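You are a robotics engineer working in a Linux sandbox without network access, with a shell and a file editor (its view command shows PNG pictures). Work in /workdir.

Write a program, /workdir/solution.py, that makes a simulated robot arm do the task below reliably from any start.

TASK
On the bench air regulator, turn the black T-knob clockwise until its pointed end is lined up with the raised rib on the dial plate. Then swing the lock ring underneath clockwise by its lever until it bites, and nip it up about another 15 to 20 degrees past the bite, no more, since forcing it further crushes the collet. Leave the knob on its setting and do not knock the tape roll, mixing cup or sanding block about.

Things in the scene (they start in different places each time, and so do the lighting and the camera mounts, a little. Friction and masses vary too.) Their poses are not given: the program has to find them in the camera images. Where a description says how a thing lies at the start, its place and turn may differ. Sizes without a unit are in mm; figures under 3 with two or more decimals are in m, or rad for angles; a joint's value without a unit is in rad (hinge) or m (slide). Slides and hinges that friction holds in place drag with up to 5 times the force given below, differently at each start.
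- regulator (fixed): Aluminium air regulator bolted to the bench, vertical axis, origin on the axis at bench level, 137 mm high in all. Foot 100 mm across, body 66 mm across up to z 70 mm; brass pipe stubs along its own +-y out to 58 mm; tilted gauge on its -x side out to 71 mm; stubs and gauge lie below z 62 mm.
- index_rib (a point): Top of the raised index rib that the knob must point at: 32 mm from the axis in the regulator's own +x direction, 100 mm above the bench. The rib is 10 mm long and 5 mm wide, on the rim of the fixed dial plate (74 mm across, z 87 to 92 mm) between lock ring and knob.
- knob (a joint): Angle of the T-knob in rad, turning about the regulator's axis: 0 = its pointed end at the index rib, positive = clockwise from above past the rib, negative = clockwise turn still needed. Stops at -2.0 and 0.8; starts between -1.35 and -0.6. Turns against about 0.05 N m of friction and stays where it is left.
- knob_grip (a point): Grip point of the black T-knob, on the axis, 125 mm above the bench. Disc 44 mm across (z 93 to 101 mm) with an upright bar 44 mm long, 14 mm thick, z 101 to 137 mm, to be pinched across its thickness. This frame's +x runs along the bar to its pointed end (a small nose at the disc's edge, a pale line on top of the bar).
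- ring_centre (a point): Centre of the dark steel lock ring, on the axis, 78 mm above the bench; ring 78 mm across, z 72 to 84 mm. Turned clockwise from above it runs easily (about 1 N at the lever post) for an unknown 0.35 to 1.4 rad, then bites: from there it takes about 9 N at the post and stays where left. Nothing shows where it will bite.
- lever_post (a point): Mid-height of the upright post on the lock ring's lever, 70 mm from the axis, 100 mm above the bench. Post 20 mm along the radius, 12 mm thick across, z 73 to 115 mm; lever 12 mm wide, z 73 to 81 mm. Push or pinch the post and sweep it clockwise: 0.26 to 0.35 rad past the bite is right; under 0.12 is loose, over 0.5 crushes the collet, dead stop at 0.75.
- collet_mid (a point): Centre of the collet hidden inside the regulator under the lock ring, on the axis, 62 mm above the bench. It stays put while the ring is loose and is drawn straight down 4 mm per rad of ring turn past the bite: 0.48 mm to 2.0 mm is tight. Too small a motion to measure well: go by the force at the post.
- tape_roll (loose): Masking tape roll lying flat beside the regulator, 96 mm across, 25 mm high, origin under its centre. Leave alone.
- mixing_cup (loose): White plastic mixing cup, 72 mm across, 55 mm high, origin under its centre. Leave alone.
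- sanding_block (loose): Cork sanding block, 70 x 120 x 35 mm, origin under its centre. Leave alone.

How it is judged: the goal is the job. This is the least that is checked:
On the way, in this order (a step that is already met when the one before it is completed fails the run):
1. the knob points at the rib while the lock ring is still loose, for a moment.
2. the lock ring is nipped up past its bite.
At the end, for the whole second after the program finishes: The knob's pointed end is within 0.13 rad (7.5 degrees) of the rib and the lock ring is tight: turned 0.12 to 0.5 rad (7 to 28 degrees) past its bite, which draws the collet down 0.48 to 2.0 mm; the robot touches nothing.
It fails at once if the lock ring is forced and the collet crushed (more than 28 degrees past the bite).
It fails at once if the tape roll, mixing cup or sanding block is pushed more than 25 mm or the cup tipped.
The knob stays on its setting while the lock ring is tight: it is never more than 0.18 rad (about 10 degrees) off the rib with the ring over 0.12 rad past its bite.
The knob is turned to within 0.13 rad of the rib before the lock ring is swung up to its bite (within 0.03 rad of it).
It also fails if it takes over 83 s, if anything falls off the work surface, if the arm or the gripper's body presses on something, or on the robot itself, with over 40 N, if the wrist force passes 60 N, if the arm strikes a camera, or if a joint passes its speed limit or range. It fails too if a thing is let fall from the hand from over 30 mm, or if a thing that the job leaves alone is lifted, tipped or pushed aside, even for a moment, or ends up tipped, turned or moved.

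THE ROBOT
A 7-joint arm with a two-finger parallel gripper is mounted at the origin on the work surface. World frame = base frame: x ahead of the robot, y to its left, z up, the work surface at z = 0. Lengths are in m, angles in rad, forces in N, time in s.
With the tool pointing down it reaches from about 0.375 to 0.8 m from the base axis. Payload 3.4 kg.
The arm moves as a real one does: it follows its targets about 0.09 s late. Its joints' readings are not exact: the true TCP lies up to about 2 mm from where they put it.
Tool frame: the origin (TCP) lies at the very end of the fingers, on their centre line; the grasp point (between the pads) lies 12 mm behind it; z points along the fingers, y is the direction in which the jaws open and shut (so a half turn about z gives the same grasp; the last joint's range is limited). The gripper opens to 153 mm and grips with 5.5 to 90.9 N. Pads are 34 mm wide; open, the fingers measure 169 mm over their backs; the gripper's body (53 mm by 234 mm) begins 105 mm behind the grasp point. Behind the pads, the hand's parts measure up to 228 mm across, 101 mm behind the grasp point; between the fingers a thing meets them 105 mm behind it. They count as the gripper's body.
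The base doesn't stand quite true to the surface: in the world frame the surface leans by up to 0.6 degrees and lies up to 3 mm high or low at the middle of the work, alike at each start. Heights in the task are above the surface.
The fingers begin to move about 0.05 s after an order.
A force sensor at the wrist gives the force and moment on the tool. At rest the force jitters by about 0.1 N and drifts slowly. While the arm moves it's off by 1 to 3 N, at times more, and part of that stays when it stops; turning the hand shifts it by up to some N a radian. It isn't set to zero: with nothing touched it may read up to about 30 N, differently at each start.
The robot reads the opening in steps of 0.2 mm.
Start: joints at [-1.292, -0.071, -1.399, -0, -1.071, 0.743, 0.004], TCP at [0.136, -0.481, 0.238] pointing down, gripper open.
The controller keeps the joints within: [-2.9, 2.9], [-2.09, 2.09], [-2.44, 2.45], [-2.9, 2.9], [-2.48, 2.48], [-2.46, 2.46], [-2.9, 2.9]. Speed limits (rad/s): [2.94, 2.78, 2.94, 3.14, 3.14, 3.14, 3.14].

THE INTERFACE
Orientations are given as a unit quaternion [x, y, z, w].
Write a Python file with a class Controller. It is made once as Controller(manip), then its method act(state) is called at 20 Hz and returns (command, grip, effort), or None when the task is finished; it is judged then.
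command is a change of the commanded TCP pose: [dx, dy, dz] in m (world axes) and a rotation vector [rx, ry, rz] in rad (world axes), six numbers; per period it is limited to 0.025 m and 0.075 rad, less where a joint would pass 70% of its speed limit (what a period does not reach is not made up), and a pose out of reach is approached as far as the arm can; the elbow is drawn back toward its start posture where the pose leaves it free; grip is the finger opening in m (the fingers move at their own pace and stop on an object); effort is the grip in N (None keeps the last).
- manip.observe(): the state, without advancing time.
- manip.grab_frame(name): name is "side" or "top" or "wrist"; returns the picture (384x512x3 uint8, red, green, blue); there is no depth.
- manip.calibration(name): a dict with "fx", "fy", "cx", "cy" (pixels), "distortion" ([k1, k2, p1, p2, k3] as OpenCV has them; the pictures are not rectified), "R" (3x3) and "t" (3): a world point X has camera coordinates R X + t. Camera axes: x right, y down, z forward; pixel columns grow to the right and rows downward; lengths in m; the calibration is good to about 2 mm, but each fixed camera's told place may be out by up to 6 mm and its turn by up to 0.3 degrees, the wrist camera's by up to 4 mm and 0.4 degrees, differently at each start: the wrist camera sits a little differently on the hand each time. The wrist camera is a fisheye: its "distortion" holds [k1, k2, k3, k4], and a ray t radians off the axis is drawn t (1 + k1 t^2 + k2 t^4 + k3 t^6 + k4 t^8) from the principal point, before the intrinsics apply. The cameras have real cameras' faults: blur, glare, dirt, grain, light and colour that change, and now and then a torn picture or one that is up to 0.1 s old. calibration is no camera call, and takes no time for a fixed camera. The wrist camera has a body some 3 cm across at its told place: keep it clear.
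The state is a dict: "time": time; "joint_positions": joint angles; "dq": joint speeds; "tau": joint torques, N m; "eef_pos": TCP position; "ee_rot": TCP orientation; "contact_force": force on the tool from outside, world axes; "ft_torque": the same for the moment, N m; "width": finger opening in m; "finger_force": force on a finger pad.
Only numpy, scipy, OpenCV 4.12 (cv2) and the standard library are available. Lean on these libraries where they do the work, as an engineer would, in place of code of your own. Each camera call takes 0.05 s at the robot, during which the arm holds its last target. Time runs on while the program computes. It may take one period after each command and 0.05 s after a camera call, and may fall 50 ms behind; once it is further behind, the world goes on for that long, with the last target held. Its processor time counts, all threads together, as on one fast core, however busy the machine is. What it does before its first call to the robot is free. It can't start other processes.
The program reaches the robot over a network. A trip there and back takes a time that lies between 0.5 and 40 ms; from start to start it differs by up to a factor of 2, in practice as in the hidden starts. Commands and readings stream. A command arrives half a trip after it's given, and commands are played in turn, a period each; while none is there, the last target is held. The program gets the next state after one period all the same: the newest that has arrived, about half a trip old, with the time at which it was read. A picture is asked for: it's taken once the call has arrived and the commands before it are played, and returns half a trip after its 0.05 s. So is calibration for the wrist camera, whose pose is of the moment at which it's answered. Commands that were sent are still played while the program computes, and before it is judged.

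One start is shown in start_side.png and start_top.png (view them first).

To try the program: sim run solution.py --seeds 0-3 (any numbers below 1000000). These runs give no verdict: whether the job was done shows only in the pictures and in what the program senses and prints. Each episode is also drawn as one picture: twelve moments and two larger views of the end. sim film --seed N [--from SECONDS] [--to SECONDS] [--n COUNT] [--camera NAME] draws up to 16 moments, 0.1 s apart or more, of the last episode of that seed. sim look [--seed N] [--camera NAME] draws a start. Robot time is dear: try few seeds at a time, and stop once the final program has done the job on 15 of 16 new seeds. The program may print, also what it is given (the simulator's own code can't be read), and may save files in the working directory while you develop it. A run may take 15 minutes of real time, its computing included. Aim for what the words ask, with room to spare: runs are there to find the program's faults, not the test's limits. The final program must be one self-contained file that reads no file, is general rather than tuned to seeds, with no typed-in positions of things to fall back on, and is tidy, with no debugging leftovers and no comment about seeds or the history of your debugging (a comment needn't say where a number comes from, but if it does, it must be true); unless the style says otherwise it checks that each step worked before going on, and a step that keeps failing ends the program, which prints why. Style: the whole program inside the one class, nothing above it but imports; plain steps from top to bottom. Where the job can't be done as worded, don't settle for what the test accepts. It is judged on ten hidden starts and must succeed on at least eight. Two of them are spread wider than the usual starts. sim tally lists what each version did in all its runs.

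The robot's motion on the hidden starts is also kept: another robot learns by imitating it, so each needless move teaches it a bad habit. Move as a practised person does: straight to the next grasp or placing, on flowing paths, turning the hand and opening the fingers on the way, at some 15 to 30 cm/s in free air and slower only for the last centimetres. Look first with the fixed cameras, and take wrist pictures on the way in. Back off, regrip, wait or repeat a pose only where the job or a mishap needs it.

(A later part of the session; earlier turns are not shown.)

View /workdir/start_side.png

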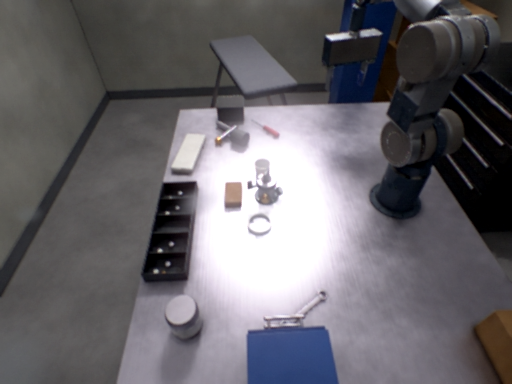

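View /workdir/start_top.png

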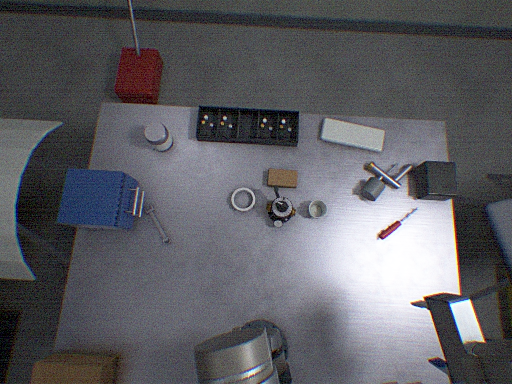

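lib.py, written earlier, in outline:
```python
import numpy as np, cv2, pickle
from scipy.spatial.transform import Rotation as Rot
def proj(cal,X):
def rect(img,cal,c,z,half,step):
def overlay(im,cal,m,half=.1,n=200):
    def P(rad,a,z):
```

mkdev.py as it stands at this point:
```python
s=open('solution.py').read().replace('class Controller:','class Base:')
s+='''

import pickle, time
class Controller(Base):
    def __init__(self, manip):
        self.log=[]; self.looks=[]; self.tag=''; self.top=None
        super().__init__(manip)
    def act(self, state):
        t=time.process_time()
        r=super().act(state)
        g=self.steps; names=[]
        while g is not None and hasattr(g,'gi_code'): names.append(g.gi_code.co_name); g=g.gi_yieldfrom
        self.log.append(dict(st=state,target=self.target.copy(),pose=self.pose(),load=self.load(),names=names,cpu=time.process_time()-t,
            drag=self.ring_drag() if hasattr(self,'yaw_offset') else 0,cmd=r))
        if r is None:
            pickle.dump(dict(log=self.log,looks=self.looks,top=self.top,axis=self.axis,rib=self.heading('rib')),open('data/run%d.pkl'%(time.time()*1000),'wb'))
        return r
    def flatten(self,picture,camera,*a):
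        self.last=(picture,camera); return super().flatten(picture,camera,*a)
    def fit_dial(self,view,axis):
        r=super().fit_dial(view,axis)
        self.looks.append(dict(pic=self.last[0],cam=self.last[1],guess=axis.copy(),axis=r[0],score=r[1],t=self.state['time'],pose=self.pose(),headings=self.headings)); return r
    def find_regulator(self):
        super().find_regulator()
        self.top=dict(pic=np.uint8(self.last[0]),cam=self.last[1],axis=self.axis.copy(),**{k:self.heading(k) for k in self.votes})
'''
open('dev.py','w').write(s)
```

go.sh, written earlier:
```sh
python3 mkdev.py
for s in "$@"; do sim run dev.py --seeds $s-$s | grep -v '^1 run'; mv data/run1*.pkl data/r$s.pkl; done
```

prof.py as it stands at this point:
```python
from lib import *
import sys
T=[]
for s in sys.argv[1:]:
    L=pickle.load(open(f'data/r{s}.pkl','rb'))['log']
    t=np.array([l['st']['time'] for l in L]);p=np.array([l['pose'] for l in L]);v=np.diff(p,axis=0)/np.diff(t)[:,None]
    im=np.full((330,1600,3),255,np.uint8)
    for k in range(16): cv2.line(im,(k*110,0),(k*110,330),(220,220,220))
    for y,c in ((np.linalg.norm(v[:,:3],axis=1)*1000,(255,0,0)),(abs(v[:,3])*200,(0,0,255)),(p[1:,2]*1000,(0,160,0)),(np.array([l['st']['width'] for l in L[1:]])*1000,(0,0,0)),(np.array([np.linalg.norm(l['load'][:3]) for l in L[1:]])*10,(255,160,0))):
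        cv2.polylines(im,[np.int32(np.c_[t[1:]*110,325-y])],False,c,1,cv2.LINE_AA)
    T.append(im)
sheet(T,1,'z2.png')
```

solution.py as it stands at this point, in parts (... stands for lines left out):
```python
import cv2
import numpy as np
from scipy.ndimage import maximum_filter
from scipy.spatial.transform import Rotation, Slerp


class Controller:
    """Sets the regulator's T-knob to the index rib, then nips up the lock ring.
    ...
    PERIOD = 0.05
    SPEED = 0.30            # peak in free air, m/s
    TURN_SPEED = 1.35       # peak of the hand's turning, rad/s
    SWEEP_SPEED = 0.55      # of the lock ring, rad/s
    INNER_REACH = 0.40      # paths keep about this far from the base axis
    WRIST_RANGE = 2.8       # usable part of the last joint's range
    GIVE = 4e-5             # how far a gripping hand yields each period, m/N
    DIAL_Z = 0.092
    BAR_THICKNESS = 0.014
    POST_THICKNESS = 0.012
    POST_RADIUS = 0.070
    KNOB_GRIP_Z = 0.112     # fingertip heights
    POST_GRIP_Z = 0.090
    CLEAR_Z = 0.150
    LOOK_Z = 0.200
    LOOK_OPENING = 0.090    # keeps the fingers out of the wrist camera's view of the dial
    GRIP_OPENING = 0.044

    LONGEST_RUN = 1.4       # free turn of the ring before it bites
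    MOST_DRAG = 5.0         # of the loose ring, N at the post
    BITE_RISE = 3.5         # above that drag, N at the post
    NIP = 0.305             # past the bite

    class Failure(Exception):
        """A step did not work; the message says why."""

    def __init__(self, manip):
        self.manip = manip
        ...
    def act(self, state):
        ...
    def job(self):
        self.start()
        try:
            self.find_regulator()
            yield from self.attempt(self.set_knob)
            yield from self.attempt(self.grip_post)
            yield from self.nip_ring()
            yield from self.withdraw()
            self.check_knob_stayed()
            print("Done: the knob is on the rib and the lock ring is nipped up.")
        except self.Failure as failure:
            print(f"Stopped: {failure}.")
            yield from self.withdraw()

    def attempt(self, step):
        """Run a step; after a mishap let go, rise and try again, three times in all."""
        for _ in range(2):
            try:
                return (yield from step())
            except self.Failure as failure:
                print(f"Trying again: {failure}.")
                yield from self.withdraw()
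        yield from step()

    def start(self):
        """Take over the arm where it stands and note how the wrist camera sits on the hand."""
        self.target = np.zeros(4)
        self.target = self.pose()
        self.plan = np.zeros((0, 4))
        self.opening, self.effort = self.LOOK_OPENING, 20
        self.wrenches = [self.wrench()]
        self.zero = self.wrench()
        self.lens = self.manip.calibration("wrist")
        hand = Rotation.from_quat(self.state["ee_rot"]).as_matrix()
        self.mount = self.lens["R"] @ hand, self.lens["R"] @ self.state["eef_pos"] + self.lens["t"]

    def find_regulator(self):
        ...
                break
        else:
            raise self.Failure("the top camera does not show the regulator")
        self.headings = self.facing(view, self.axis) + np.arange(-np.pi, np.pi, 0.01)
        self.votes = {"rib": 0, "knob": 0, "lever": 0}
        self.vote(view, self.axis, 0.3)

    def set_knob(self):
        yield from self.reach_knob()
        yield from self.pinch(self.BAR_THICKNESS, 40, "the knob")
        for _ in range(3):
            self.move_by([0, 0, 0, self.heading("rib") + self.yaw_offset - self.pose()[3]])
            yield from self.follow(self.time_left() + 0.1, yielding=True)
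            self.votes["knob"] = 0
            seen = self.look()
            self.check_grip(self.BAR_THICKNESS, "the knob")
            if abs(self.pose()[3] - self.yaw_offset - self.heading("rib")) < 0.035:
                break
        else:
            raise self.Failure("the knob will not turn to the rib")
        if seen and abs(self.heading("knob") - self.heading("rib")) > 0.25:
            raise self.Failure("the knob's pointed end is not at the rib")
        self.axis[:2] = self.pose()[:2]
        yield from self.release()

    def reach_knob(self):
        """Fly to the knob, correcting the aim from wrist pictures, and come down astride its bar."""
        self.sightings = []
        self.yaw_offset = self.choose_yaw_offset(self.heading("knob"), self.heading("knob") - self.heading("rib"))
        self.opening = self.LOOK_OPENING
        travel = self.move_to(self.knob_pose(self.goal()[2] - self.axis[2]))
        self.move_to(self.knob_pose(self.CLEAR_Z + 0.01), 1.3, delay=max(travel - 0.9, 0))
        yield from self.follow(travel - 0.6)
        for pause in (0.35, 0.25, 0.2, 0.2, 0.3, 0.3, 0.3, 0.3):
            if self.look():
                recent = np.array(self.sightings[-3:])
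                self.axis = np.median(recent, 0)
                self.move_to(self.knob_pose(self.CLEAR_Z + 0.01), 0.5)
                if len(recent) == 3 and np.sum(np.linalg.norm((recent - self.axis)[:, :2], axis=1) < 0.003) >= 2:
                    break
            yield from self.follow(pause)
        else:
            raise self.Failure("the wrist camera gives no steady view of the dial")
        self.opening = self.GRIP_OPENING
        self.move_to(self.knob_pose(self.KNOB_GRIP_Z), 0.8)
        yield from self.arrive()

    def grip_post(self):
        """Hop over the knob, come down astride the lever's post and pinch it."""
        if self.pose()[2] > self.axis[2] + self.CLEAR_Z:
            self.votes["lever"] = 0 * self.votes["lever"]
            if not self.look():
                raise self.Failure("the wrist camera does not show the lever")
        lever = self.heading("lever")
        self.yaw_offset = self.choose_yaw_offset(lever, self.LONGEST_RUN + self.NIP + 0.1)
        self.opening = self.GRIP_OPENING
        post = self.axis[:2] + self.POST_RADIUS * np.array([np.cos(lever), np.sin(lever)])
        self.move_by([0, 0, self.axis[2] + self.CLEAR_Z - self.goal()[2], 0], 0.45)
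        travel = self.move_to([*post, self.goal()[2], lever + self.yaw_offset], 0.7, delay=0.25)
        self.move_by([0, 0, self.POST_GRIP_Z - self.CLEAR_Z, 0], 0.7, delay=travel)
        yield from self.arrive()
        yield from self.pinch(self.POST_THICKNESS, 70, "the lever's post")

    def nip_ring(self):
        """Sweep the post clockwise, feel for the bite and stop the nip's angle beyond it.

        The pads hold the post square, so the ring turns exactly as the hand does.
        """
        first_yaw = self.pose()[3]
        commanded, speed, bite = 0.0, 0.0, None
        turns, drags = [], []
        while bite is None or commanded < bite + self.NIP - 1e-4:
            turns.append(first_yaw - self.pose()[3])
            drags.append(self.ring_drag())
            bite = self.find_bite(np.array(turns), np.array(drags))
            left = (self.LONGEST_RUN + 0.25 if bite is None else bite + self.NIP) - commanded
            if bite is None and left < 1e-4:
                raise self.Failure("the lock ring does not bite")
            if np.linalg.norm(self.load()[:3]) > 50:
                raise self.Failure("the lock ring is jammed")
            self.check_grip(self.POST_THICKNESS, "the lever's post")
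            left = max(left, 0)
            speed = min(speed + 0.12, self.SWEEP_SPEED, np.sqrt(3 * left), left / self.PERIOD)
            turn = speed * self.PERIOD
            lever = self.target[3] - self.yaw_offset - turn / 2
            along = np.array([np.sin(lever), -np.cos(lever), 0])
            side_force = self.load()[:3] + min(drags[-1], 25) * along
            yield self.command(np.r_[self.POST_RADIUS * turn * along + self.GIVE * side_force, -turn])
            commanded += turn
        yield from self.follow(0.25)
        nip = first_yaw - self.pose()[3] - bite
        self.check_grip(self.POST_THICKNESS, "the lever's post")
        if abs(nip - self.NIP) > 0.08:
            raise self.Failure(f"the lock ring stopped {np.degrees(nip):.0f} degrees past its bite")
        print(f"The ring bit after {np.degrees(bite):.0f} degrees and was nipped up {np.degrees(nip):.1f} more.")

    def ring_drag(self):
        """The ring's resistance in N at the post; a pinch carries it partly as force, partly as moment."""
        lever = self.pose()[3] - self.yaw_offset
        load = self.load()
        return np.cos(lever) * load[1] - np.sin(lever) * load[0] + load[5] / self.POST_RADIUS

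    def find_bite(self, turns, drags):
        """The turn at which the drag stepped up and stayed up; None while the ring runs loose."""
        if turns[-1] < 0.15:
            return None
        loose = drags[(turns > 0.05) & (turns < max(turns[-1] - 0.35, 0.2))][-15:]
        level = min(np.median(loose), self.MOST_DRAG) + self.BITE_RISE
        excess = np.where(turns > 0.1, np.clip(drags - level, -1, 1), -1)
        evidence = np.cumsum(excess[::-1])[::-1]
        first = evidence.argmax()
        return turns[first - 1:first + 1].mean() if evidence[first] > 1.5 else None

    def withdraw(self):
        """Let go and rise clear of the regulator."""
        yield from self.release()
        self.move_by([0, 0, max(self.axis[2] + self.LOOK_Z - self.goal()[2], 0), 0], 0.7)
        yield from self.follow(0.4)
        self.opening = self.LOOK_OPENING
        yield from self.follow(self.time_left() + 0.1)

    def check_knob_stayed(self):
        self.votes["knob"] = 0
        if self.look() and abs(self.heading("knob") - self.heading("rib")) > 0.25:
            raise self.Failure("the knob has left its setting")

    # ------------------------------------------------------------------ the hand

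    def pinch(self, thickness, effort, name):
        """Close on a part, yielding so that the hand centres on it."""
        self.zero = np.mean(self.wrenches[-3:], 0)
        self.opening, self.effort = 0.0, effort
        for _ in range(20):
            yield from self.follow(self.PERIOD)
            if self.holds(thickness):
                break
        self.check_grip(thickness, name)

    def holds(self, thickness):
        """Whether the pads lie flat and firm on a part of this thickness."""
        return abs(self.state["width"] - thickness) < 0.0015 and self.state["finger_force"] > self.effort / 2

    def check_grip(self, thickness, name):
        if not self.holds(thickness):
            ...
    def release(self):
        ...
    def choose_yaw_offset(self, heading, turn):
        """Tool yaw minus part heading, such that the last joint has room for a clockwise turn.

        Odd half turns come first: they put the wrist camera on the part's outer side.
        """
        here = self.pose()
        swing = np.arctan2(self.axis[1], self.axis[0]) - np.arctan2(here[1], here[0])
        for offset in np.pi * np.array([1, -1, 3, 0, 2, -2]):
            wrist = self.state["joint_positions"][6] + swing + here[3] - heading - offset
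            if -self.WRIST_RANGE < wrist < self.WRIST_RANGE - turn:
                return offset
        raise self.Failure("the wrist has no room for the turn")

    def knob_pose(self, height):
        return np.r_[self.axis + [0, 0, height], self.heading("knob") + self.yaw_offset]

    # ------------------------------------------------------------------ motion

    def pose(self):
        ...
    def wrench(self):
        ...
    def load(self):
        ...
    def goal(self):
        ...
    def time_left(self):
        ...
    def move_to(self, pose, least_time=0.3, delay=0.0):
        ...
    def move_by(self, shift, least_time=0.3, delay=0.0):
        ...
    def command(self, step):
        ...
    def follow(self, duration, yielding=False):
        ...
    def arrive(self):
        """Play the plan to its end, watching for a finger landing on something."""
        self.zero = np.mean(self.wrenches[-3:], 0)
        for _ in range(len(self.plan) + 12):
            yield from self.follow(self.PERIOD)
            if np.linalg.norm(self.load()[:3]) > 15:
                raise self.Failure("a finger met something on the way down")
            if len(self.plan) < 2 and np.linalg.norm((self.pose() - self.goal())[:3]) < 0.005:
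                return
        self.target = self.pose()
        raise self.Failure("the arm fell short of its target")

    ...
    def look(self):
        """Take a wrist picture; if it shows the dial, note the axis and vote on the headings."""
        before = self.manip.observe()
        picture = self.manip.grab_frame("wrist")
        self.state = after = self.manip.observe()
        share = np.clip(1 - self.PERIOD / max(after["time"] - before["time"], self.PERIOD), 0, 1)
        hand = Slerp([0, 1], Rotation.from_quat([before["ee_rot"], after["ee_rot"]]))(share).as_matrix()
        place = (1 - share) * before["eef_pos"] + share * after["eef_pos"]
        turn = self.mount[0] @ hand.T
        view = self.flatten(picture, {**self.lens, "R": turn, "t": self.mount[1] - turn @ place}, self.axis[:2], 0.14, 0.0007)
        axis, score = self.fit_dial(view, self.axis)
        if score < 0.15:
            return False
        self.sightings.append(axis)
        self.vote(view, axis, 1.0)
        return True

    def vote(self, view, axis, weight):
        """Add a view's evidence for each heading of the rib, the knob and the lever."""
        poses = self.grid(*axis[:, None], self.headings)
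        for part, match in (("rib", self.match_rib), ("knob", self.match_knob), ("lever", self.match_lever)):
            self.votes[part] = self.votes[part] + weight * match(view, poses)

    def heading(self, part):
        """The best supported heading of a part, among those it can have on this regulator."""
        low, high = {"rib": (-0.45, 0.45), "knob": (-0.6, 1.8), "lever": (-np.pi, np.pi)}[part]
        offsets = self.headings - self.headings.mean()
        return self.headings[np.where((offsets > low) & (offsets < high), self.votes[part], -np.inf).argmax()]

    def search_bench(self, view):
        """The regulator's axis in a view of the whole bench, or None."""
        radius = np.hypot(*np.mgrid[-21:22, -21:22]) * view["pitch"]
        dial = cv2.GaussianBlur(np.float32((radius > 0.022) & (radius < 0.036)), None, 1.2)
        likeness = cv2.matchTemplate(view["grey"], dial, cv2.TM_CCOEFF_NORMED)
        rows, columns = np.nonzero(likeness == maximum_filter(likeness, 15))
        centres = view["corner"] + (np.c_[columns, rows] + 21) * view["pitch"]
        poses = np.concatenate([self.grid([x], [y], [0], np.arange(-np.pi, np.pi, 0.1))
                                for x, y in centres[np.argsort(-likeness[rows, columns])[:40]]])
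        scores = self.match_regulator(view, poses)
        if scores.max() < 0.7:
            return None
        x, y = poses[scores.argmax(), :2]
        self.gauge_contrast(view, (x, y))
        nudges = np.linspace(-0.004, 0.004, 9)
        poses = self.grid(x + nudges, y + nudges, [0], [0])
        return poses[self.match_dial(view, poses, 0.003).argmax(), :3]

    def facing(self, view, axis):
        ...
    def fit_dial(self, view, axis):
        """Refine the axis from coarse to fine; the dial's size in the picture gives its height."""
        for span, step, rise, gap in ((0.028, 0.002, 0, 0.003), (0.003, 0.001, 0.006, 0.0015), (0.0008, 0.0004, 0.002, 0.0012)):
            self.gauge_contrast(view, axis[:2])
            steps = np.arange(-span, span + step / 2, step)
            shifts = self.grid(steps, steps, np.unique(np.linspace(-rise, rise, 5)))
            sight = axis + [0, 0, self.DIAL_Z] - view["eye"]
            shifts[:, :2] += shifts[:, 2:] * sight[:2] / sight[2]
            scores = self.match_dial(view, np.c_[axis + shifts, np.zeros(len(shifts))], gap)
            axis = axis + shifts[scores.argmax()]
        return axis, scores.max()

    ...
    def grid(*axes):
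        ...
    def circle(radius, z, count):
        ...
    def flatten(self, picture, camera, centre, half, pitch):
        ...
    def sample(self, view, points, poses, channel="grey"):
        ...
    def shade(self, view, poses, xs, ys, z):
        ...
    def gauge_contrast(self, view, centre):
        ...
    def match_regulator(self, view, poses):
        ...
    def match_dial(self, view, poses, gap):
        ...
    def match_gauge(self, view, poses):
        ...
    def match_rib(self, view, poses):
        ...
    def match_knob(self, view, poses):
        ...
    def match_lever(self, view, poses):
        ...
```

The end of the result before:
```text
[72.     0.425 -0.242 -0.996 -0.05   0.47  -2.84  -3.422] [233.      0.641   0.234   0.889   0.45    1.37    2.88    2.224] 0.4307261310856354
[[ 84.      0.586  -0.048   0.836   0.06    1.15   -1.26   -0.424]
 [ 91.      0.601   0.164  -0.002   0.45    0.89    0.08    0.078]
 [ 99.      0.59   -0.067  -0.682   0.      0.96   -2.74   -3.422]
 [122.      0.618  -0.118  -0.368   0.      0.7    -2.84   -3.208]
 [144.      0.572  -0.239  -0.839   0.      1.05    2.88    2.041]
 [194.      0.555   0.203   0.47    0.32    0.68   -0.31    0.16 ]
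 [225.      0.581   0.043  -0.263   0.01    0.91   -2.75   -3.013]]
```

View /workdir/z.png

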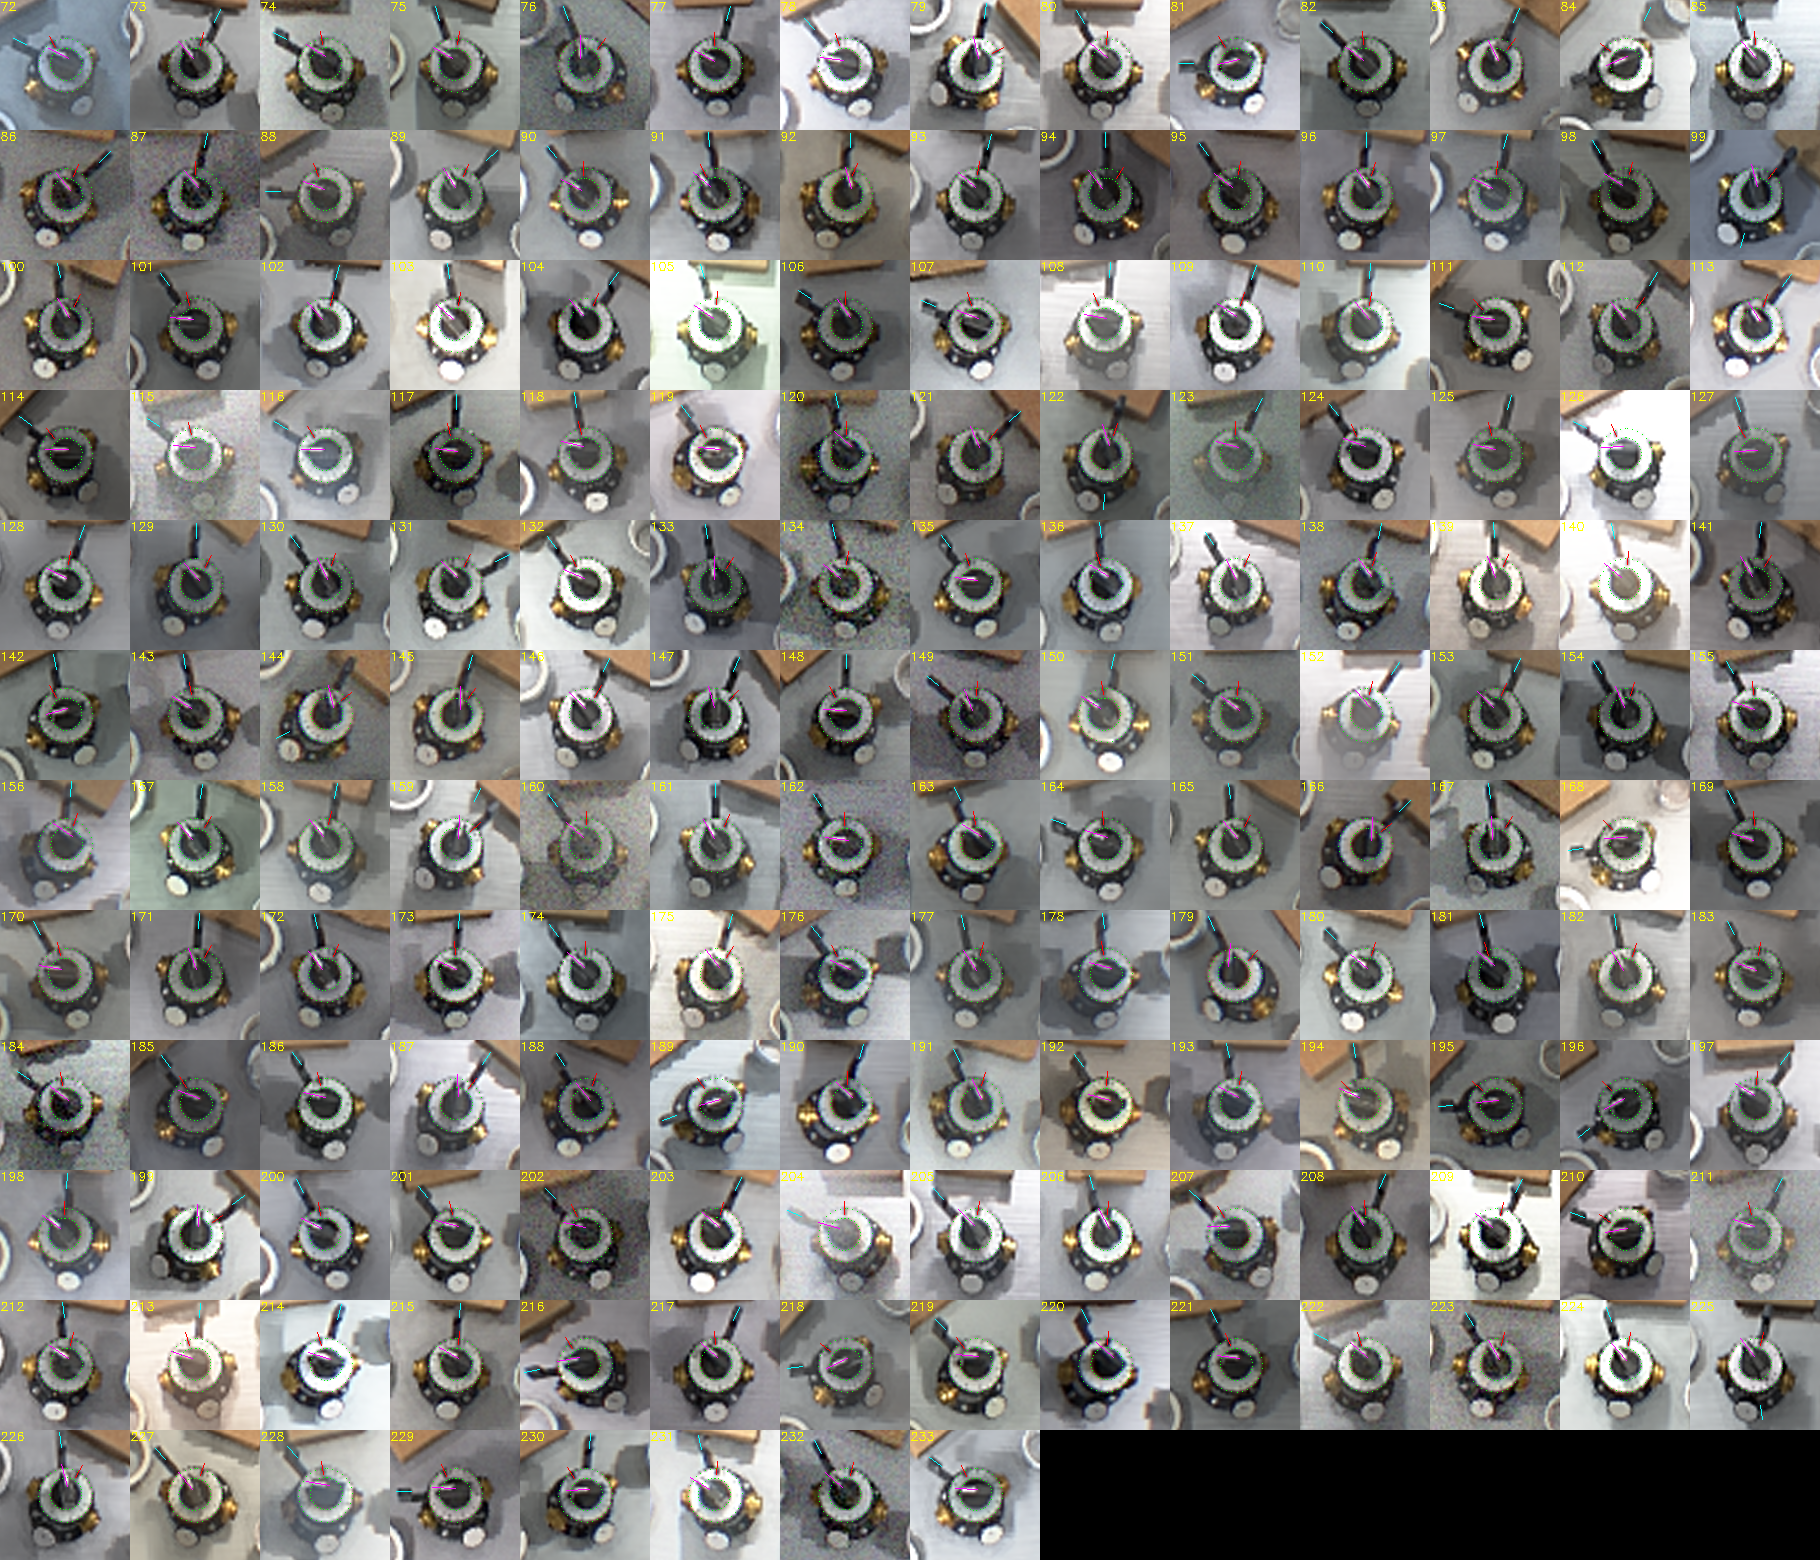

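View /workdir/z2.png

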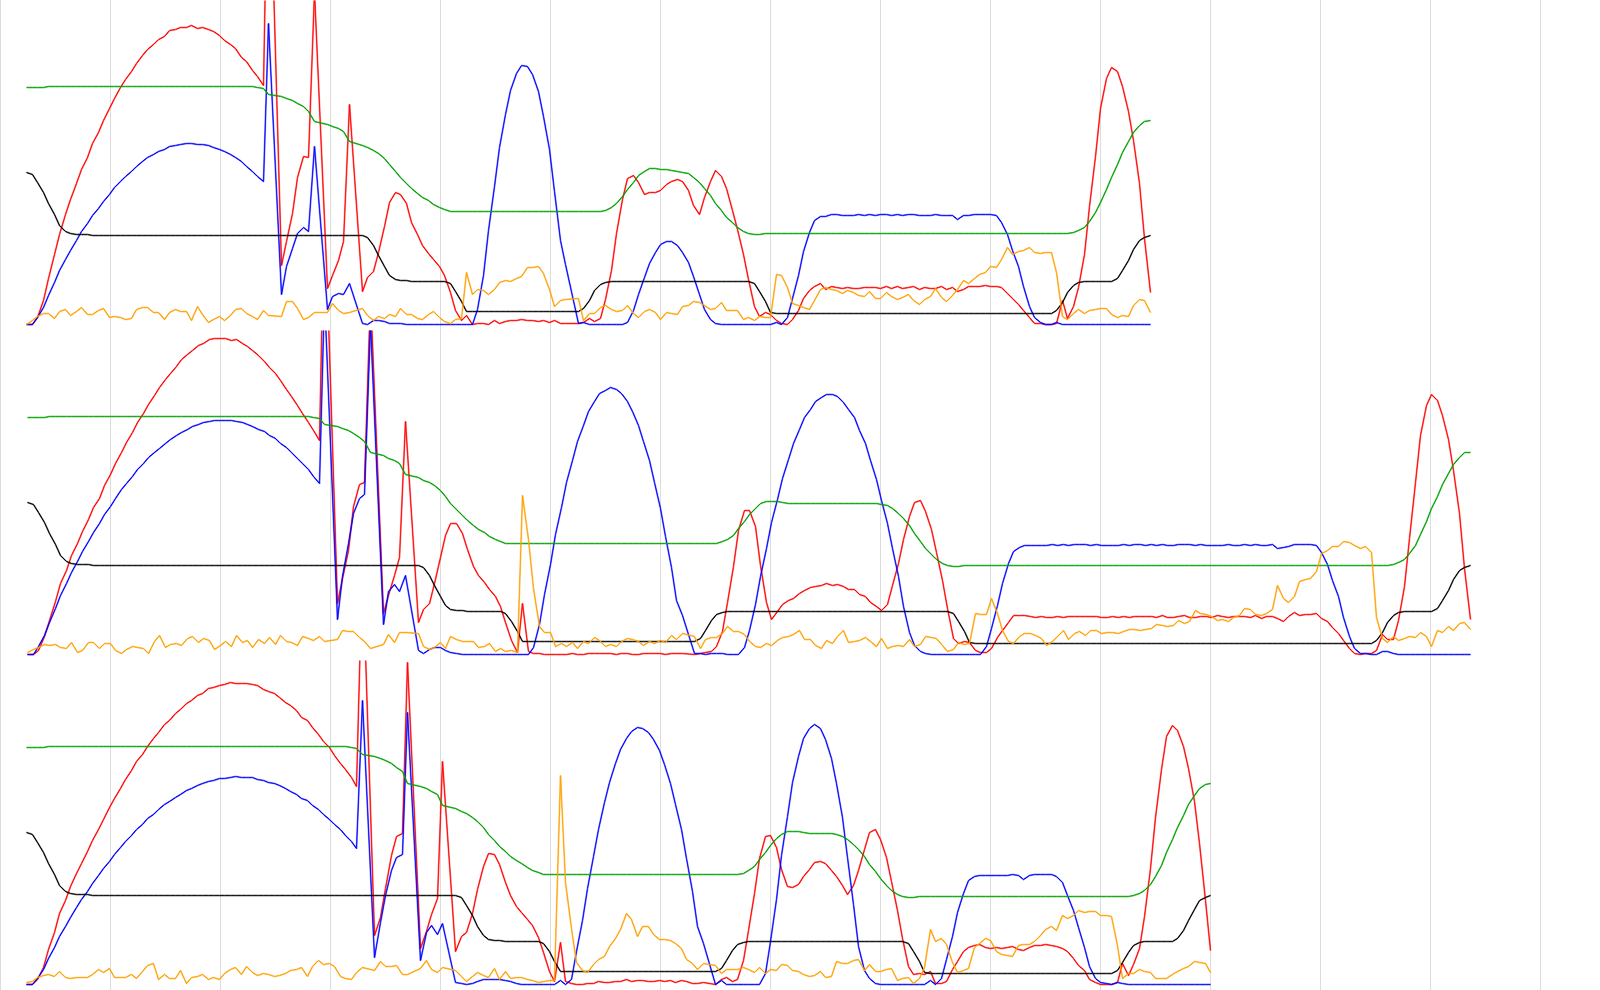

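```bash
cd /workdir; python3 - <<'E'
s=open('solution.py').read()
def rep(a,b,n=1):
    global s
    assert s.count(a)>=1,a
    s=s.replace(a,b)
def between(a,b,new):
    global s
    i=s.index(a); j=s.index(b,i); s=s[:i]+new+s[j:]
rep('import cv2\n','from collections import deque\n\nimport cv2\n')
rep('''    MOST_DRAG = 5.0         # of the loose ring, N at the post
    BITE_RISE = 3.5         # above that drag, N at the post
''','''    BITE_RISE = 4.0         # step in drag that counts as the bite, N at the post
''')
rep('''        """Run a step; after a mishap let go, rise and try again, three times in all."""''','''        """Run a step; after a mishap let go, look afresh and try again, three times in all."""''')
rep('''                yield from self.withdraw()
        yield from step()
''','''                yield from self.withdraw()
                yield from self.survey()
        yield from step()
''')
rep('''        self.target = np.zeros(4)
        self.target = self.pose()
''','''        hand = Rotation.from_quat(self.state["ee_rot"]).as_matrix()
        self.target = np.r_[self.state["eef_pos"], np.arctan2(hand[1, 0], hand[0, 0])]
''')
rep('''        self.wrenches = [self.wrench()]
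''','''        self.wrenches = deque([self.wrench()], maxlen=3)
''')
rep('''        self.lens = self.manip.calibration("wrist")
        hand = Rotation.from_quat(self.state["ee_rot"]).as_matrix()
''','''        self.lens = self.manip.calibration("wrist")
''')
rep('self.wrenches[-3:]','self.wrenches')
between('    def set_knob','    def nip_ring','''    def set_knob(self):
        """Pinch the knob's bar and turn it to the rib. The pads hold it square, so it points as the hand does."""
        yield from self.reach_knob()
        yield from self.pinch(self.BAR_THICKNESS, 40, "the knob")
        for _ in range(3):
            self.move_by([0, 0, 0, self.heading("rib") - self.hand_heading()])
            yield from self.follow(self.time_left() + 0.1, yielding=True)
            self.check_grip(self.BAR_THICKNESS, "the knob")
            self.check_knob_at_rib()
            if abs(self.heading("rib") - self.hand_heading()) < 0.035:
                break
        else:
            raise self.Failure("the knob will not turn to the rib")
        self.axis[:2] = self.pose()[:2]
        yield from self.release()

    def reach_knob(self):
        """Fly to the knob, correcting the aim from wrist pictures, and come down astride its bar."""
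        self.choose_yaw_offset(self.heading("knob"), self.heading("knob") - self.heading("rib"))
        self.opening = self.LOOK_OPENING
        hover = self.CLEAR_Z + 0.01
        travel = self.move_to(self.knob_pose(self.goal()[2] - self.axis[2]))
        self.move_to(self.knob_pose(hover), 1.3, delay=max(travel - 0.9, 0))
        yield from self.follow(travel - 0.35)
        earlier = []
        for _ in range(8):
            axis = self.look()
            if axis is not None:
                self.axis = axis
                self.move_to(self.knob_pose(hover), 0.5)
                confirmed = any(np.linalg.norm((axis - other)[:2]) < 0.003 for other in earlier)
                if confirmed and self.stands_out("rib") and self.stands_out("knob"):
                    break
                earlier.append(axis)
            yield from self.follow(0.3)
        else:
            raise self.Failure("the wrist camera gives no clear view of the knob and the rib")
        self.opening = self.GRIP_OPENING
        self.move_to(self.knob_pose(self.KNOB_GRIP_Z), 0.9)
        yield from self.arrive()

    def grip_post(self):
        """Hop over the knob, come down astride the lever's post and pinch it."""
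        if not self.stands_out("lever"):
            raise self.Failure("the cameras do not show the lever clearly")
        lever = self.heading("lever")
        self.choose_yaw_offset(lever, self.LONGEST_RUN + self.NIP + 0.1)
        self.opening = self.GRIP_OPENING
        post = self.axis[:2] + self.POST_RADIUS * np.array([np.cos(lever), np.sin(lever)])
        self.move_by([0, 0, self.axis[2] + self.CLEAR_Z - self.goal()[2], 0], 0.45)
        travel = self.move_to([*post, self.goal()[2], lever + self.yaw_offset], 0.7, delay=0.25)
        self.move_by([0, 0, self.POST_GRIP_Z - self.CLEAR_Z, 0], 0.7, delay=travel)
        yield from self.arrive()
        yield from self.pinch(self.POST_THICKNESS, 70, "the lever's post")

''')
between('    def nip_ring','    # ------------------------------------------------------------------ the hand','''    def nip_ring(self):
        """Sweep the post clockwise, feel for the bite and stop the nip's angle beyond it.

        The pads hold the post square, so the ring turns as far as the hand does.
        """
        first = self.hand_heading()
        commanded, speed = 0.0, 0.0
        turns, drags = [], []
        while True:
            self.check_grip(self.POST_THICKNESS, "the lever's post")
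            if np.linalg.norm(self.load()[:3]) > 45:
                raise self.Failure("the lock ring is jammed")
            turns.append(first - self.hand_heading())
            drags.append(self.ring_drag())
            bite = self.find_bite(turns, drags)
            left = (self.LONGEST_RUN + 0.3 if bite is None else bite + self.NIP) - commanded
            if left < 1e-4:
                break
            speed = min(speed + 0.12, self.SWEEP_SPEED, np.sqrt(3 * left), left / self.PERIOD)
            turn = speed * self.PERIOD
            lever = self.target[3] - self.yaw_offset - turn / 2
            along = np.array([np.sin(lever), -np.cos(lever), 0])
            strain = self.load()[:3] + drags[-1] * along
            yield self.command(np.r_[self.POST_RADIUS * turn * along + self.GIVE * strain, -turn])
            commanded += turn
        if bite is None:
            raise self.Failure("the lock ring does not bite")
        yield from self.follow(0.2)
        self.check_grip(self.POST_THICKNESS, "the lever's post")
        nip = first - self.hand_heading() - bite
        if abs(nip - self.NIP) > 0.045:
            raise self.Failure(f"the lock ring stopped {np.degrees(nip):.0f} degrees past its bite")
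        print(f"The ring bit after {np.degrees(bite):.0f} degrees and was nipped up {np.degrees(nip):.1f} more.")

    def ring_drag(self):
        """The ring's resistance in N at the post; a pinch carries it partly as force, partly as moment."""
        lever, load = self.hand_heading(), self.load()
        return np.cos(lever) * load[1] - np.sin(lever) * load[0] + load[5] / self.POST_RADIUS

    def find_bite(self, turns, drags):
        """The turn at which the drag stepped up and stayed up; None while the ring runs loose.

        Only neighbouring readings are compared, since the sensor's zero drifts as the hand turns.
        """
        steps = [(np.mean(drags[i:i + 6]) - np.mean(drags[i - 4:i]), i) for i in range(8, len(drags) - 2)
                 if np.median(drags[i:i + 6]) - np.median(drags[i - 4:i]) > self.BITE_RISE]
        if not steps:
            return None
        i = max(steps)[1]
        return (turns[i - 1] + turns[i]) / 2

    def withdraw(self):
        """Let go and rise clear of the regulator."""
        yield from self.release()
        self.move_by([0, 0, max(self.LOOK_Z - self.goal()[2], 0), 0], 0.7)
        yield from self.follow(0.4)
        self.opening = self.LOOK_OPENING
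        yield from self.follow(self.time_left() + 0.1)

    def survey(self):
        """From above the knob, see where a mishap has left the knob and the lever."""
        self.move_to([*self.axis[:2], *self.goal()[2:]], 0.6)
        yield from self.follow(self.time_left() + 0.15)
        self.forget("knob")
        self.forget("lever")
        self.look()
        self.look()

    def check_knob_at_rib(self):
        """Check in a fresh picture that the knob's pointed end lies at the rib."""
        self.forget("knob")
        self.look()
        if self.stands_out("knob") and abs(self.heading("knob") - self.heading("rib")) > 0.25:
            raise self.Failure("the knob's pointed end is not at the rib")

''')
rep('self.check_knob_stayed()','self.check_knob_at_rib()')
rep('''        """Tool yaw minus part heading, such that the last joint has room for a clockwise turn.''','''        """Choose the tool's yaw less the part's heading so that the last joint has room for a clockwise turn.''')
rep('''                return offset
''','''                self.yaw_offset = offset
                return
''')
rep('''    def knob_pose(''','''    def hand_heading(self):
        """The heading of a part that lies square between the pads."""
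        return self.pose()[3] - self.yaw_offset

    def knob_pose(''')
rep('''if it shows the dial, note the axis and vote on the headings."""''','''if it shows the dial, vote on the headings and return the axis."""''')
rep('''            return False
        self.sightings.append(axis)
        self.vote(view, axis, 1.0)
        return True
''','''            return None
        self.vote(view, axis, 1.0)
        return axis
''')
between('    def heading(self','    def search_bench','''    def forget(self, part):
        """Let the next picture outweigh all earlier ones for a part that has moved."""
        self.votes[part] = 0.01 * self.votes[part]

    def support(self, part):
        """The votes for a part, at those headings it can have on this regulator."""
        low, high = {"rib": (-0.45, 0.45), "knob": (-0.6, 1.8), "lever": (-np.pi, np.pi)}[part]
        offsets = self.headings - self.headings.mean()
        return np.where((offsets > low) & (offsets < high), self.votes[part], -np.inf)

    def heading(self, part):
        return self.headings[self.support(part).argmax()]

    def stands_out(self, part):
        """Whether a part's best heading is well ahead of any other."""
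        support = self.support(part)
        return support.max() - support[abs(self.headings - self.heading(part)) > 0.2].max() > 0.15

''')
rep('gauge_contrast','note_contrast')
open('solution.py','w').write(s)
E
cat > marg.py <<'E'
from lib import *
import sys
from solution import Controller
for s in sys.argv[1:]:
    d=pickle.load(open(f'data/r{s}.pkl','rb')); v=Controller(None)
    v.headings=d['looks'][0]['headings']; v.votes=dict(rib=0,knob=0,lever=0); out=[]
    for k in d['looks'][-4:-1]:
        view=v.flatten(k['pic'],k['cam'],k['guess'][:2],.14,.0007); ax,sc=v.fit_dial(view,k['guess']); v.vote(view,ax,1)
        out.append([v.support(p).max()-v.support(p)[abs(v.headings-v.heading(p))>.2].max() for p in v.votes])
    L=[l for l in d['log'] if 'nip_ring' in l['names']]; dr=[l['drag'] for l in L]; tu=[L[0]['pose'][3]-l['pose'][3] for l in L]
    b=[v.find_bite(tu[:n],dr[:n]) for n in range(1,len(dr))]; n=next(i for i,x in enumerate(b) if x is not None)
    st=np.array([np.median(dr[i:i+3])-np.median(dr[i-4:i]) for i in range(8,len(dr)-2)])
    print(s,'rib,knob margin',np.round(out[1][:2],2),'rib,lever margin',np.round(out[2][::2],2),'bite first/last %.3f %.3f'%(b[n],b[-1]),'lead at detection %.2f'%(L[0]['pose'][3]-L[n]['target'][3]-b[-1]),'step %.1f  biggest false step %.1f'%(st.max(),st[:max(st.argmax()-3,1)].max()))
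E
python3 marg.py 0 1 31 47 53 59 61 21
```

```text
0 rib,knob margin [0.57 2.56] rib,lever margin [0.84 1.63] bite first/last 0.762 0.762 lead at detection 0.15 step 8.0  biggest false step 0.5
1 rib,knob margin [0.51 2.71] rib,lever margin [0.61 1.6 ] bite first/last 0.491 0.519 lead at detection 0.12 step 8.3  biggest false step 0.4
31 rib,knob margin [0.15 2.32] rib,lever margin [0.45 1.39] bite first/last 1.314 1.341 lead at detection 0.12 step 7.5  biggest false step 0.7
47 rib,knob margin [0.95 3.48] rib,lever margin [1.46 1.74] bite first/last 0.436 0.463 lead at detection 0.12 step 7.4  biggest false step 0.4
53 rib,knob margin [1.22 3.16] rib,lever margin [1.5  1.97] bite first/last 0.541 0.541 lead at detection 0.15 step 7.0  biggest false step 0.1
59 rib,knob margin [0.81 3.02] rib,lever margin [1.31 2.01] bite first/last 1.366 1.393 lead at detection 0.12 step 8.4  biggest false step 1.0
61 rib,knob margin [0.82 2.67] rib,lever margin [1.33 2.06] bite first/last 0.293 0.320 lead at detection 0.12 step 7.9  biggest false step 0.6
21 rib,knob margin [1.06 1.58] rib,lever margin [1.44 1.47] bite first/last 1.041 1.068 lead at detection 0.12 step 7.5  biggest false step 0.5
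```

```bash
cd /workdir; python3 - <<'E'
s=open('solution.py').read()
def rep(a,b):
    global s
    assert s.count(a)==1,a
    s=s.replace(a,b)
rep('confirmed and self.stands_out("rib") and self.stands_out("knob")','confirmed and self.stands_out("knob")')
rep('no clear view of the knob and the rib','no clear view of the knob')
rep('''            if abs(self.heading("rib") - self.hand_heading()) < 0.035:''','''            if self.stands_out("rib") and abs(self.heading("rib") - self.hand_heading()) < 0.035:''')
rep('the knob will not turn to the rib','the knob cannot be confirmed on the rib')
rep('''"""Check in a fresh picture that the knob's pointed end lies at the rib."""''','''"""Fail if a fresh picture shows the knob's pointed end plainly away from the rib."""''')
open('solution.py','w').write(s)
E
python3 mkdev.py
cp dev.py flip.py; sed -i 's/np.array(\[1, -1, 3, 0, 2, -2\])/np.array([0, 2, -2, 1, -1, 3])/' flip.py
cp dev.py miss.py; cat >> miss.py <<'E'
    nk=0; nl=0
    def reach_knob(self):
        yield from super().reach_knob()
        self.nk+=1
        if self.nk==1:
            self.move_by([0,0,.04,0],.6); yield from self.follow(.8)
    def grip_post(self):
        self.nl+=1
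        if self.nl==1: self.votes['lever']=np.roll(self.votes['lever'],70)
        yield from super().grip_post()
E
sim run flip.py --seeds 196-196; mv data/run1*.pkl data/r196.pkl; sim run miss.py --seeds 84-84; mv data/run1*.pkl data/r84.pkl; bash go.sh 166; python3 ana.py 196 84 166; python3 prof.py 196 166
```

View /workdir/z.png

```text
seed 196: ran (15.07 s)
  peaks (forces smoothed over 0.04 s; joint_speed as a share of its limit): {'wrist_N': 14.07, 'joint_speed': 0.42}
  printed:
    The ring bit after 77 degrees and was nipped up 17.3 more.
    Done: the knob is on the rib and the lock ring is nipped up.
seed 196 drawn, picture: /workdir/pics/film_20_196.png
1 run
seed 84: ran (23.9 s)
  peaks (forces smoothed over 0.04 s; joint_speed as a share of its limit): {'wrist_N': 9.39, 'joint_speed': 0.48}
  printed:
    Trying again: no square grip on the knob (opening 0.5 mm).
    Trying again: no square grip on the lever's post (opening 0.5 mm).
    The ring bit after 58 degrees and was nipped up 17.4 more.
    Done: the knob is on the rib and the lock ring is nipped up.
seed 84 drawn, picture: /workdir/pics/film_21_84.png
1 run
seed 166: ran (12.2 s)
  peaks (forces smoothed over 0.04 s; joint_speed as a share of its limit): {'wrist_N': 17.83, 'joint_speed': 0.4}
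  printed:
    The ring bit after 64 degrees and was nipped up 17.4 more.
    Done: the knob is on the rib and the lock ring is nipped up.
seed 166 drawn, picture: /workdir/pics/film_22_166.png
seed 196 top [556.  51.   0.] [0.836 2.046 2.276] final [554.338  56.95   -4.   ] 0.826 cpu 0.026
   t 3.31 z 0.212 [549.4  56.1  -2. ] 0.35 [0.83 2.26 2.27] [0.22 0.55 0.93]
   t 3.67 z 0.185 [549.8  59.4  -8. ] 0.34 [0.78 1.94 2.27] [0.19 0.56 0.84]
   t 4.04 z 0.160 [550.3  56.7  -4. ] 0.37 [0.76 1.98 2.25] [0.17 0.97 0.89]
   t 6.60 z 0.109 [552.9  60.4  -2. ] 0.27 [0.84 0.76 2.27] [0.48 0.87 0.94]
   t 13.77 z 0.204 [553.8  59.9  -3. ] 0.33 [0.79 0.79 0.63] [0.18 0.9  0.77]
   drag [0.3, 0.5, 0.7, 1.0, 1.1, 1.4, 1.2, 0.8, 0.8, 1.1, 1.4, 0.9, 1.1, 1.1, 1.0, 1.1, 1.0, 1.4, 0.5, 1.4, 0.9, 1.0, 0.9, 1.3, 1.8, 0.8, 0.7, 0.7, 0.9, 0.9, 0.9, 1.4, 1.1, 1.2, 1.4, 0.6, 0.8, 0.8, 1.1, 0.5, 0.9, 0.4, 0.4, -0.3, -0.4, 0.0, 0.4, 0.2, 0.3, 0.4, 0.1, 0.7, -0.5, 8.4, 7.6, 8.1, 7.7, 7.8, 7.6, 6.9, 6.6, 7.5, 7.0, 6.8, 7.0, 7.0, 7.6, 7.2]
   set_knob maxF 14.3 endF 1.8 maxMz 0.47 width 13.9-13.9
   nip_ring maxF 7.0 endF 6.5 maxMz 0.44 width 11.9-11.9
   q7 0.00 2.68
seed 84 top [570. -45.   0.] [0.929 2.019 1.949] final [565.441 -47.338  -4.   ] 0.919 cpu 0.035
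   t 3.61 z 0.212 [568.3 -47.2  -5. ] 0.36 [0.92 1.99 1.91] [0.57 1.42 0.45]
   t 3.98 z 0.182 [568.7 -47.2  -5. ] 0.39 [0.91 2.01 1.92] [0.68 1.53 0.42]
   t 8.39 z 0.200 [568.7 -47.2  -5. ] 0.40 [0.91 2.01 1.92] [0.65 1.55 0.45]
   t 8.46 z 0.201 [568.7 -47.2  -5. ] 0.39 [0.91 1.98 1.92] [0.64 1.54 0.4 ]
   t 8.52 z 0.201 [569.1 -47.6  -5. ] 0.40 [0.93 1.99 3.98] [0.67 1.52 0.4 ]
   t 8.88 z 0.196 [568.5 -47.4  -4. ] 0.41 [0.92 1.98 1.92] [0.64 1.21 0.45]
   t 11.45 z 0.109 [565.8 -46.4  -2. ] 0.25 [0.91 0.92 1.98] [0.3  0.88 0.5 ]
   t 16.97 z 0.199 [570.3 -46.4  -5. ] 0.33 [0.95 0.85 1.97] [0.29 0.76 0.51]
   t 17.03 z 0.200 [570.2 -45.9  -3. ] 0.32 [0.96 0.87 1.97] [0.24 0.76 0.51]
   t 22.59 z 0.204 [566.1 -46.7  -2. ] 0.34 [0.95 0.98 0.69] [0.33 1.27 0.47]
   drag [0.9, 0.7, 1.1, 1.1, 1.0, 1.1, 1.4, 0.9, 0.6, 0.9, 1.3, 0.6, 0.4, 0.8, 0.3, 0.2, 0.0, 0.5, 0.6, 0.5, -0.1, 0.3, -0.1, -0.1, 0.7, 0.0, -0.6, -0.6, -0.5, -1.0, -0.9, -1.2, -0.6, -0.6, -1.1, -1.0, -1.2, -1.1, -1.2, -0.8, -1.4, 6.9, 6.9, 5.9, 5.8, 5.4, 5.6, 6.2, 6.2, 5.6, 6.4, 5.7, 5.5, 5.3, 5.3, 5.3]
   set_knob maxF 6.3 endF 3.4 maxMz 0.30 width 0.5-13.9
   nip_ring maxF 9.2 endF 5.3 maxMz 0.37 width 11.9-11.9
   q7 -2.71 0.00
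seed 166 top [ 490. -207.    0.] [-0.787  0.023 -0.717] final [ 492.901 -207.743   -2.   ] -0.767 cpu 0.014
   t 2.16 z 0.211 [ 498.  -203.3   -5. ] 0.40 [-0.76  0.06 -0.65] [0.35 1.64 0.66]
   t 2.52 z 0.182 [ 493.4 -209.3   -5. ] 0.40 [-0.77  0.05 -0.69] [0.51 1.82 0.53]
   t 2.88 z 0.160 [ 493.3 -209.5   -2. ] 0.46 [-0.77  0.08 -0.68] [0.47 1.72 0.49]
   t 5.09 z 0.110 [ 491.6 -208.9   -3. ] 0.29 [-0.78 -0.79 -0.69] [0.25 1.17 0.73]
   t 10.90 z 0.203 [ 490.1 -207.8   -1. ] 0.26 [-0.82 -0.72 -1.89] [0.29 0.64 0.57]
   drag [0.8, 0.5, 1.7, 1.6, 1.7, 1.8, 2.1, 1.4, 1.4, 1.6, 0.9, 2.0, 2.3, 2.7, 2.1, 2.8, 2.5, 2.4, 2.9, 2.5, 2.2, 2.5, 2.5, 2.8, 2.8, 3.1, 3.0, 2.6, 2.9, 2.7, 3.2, 3.6, 4.0, 4.0, 3.9, 3.9, 3.6, 4.0, 4.3, 4.3, 4.6, 5.2, 4.3, 4.6, 4.0, 12.9, 11.7, 11.9, 12.3, 12.8, 13.1, 12.5, 12.2, 12.8, 12.2, 12.3, 12.4, 12.3, 12.5, 12.7]
   set_knob maxF 15.9 endF 0.8 maxMz 0.21 width 13.9-13.9
   nip_ring maxF 8.3 endF 8.0 maxMz 0.65 width 11.9-11.9
   q7 -0.45 1.58
```

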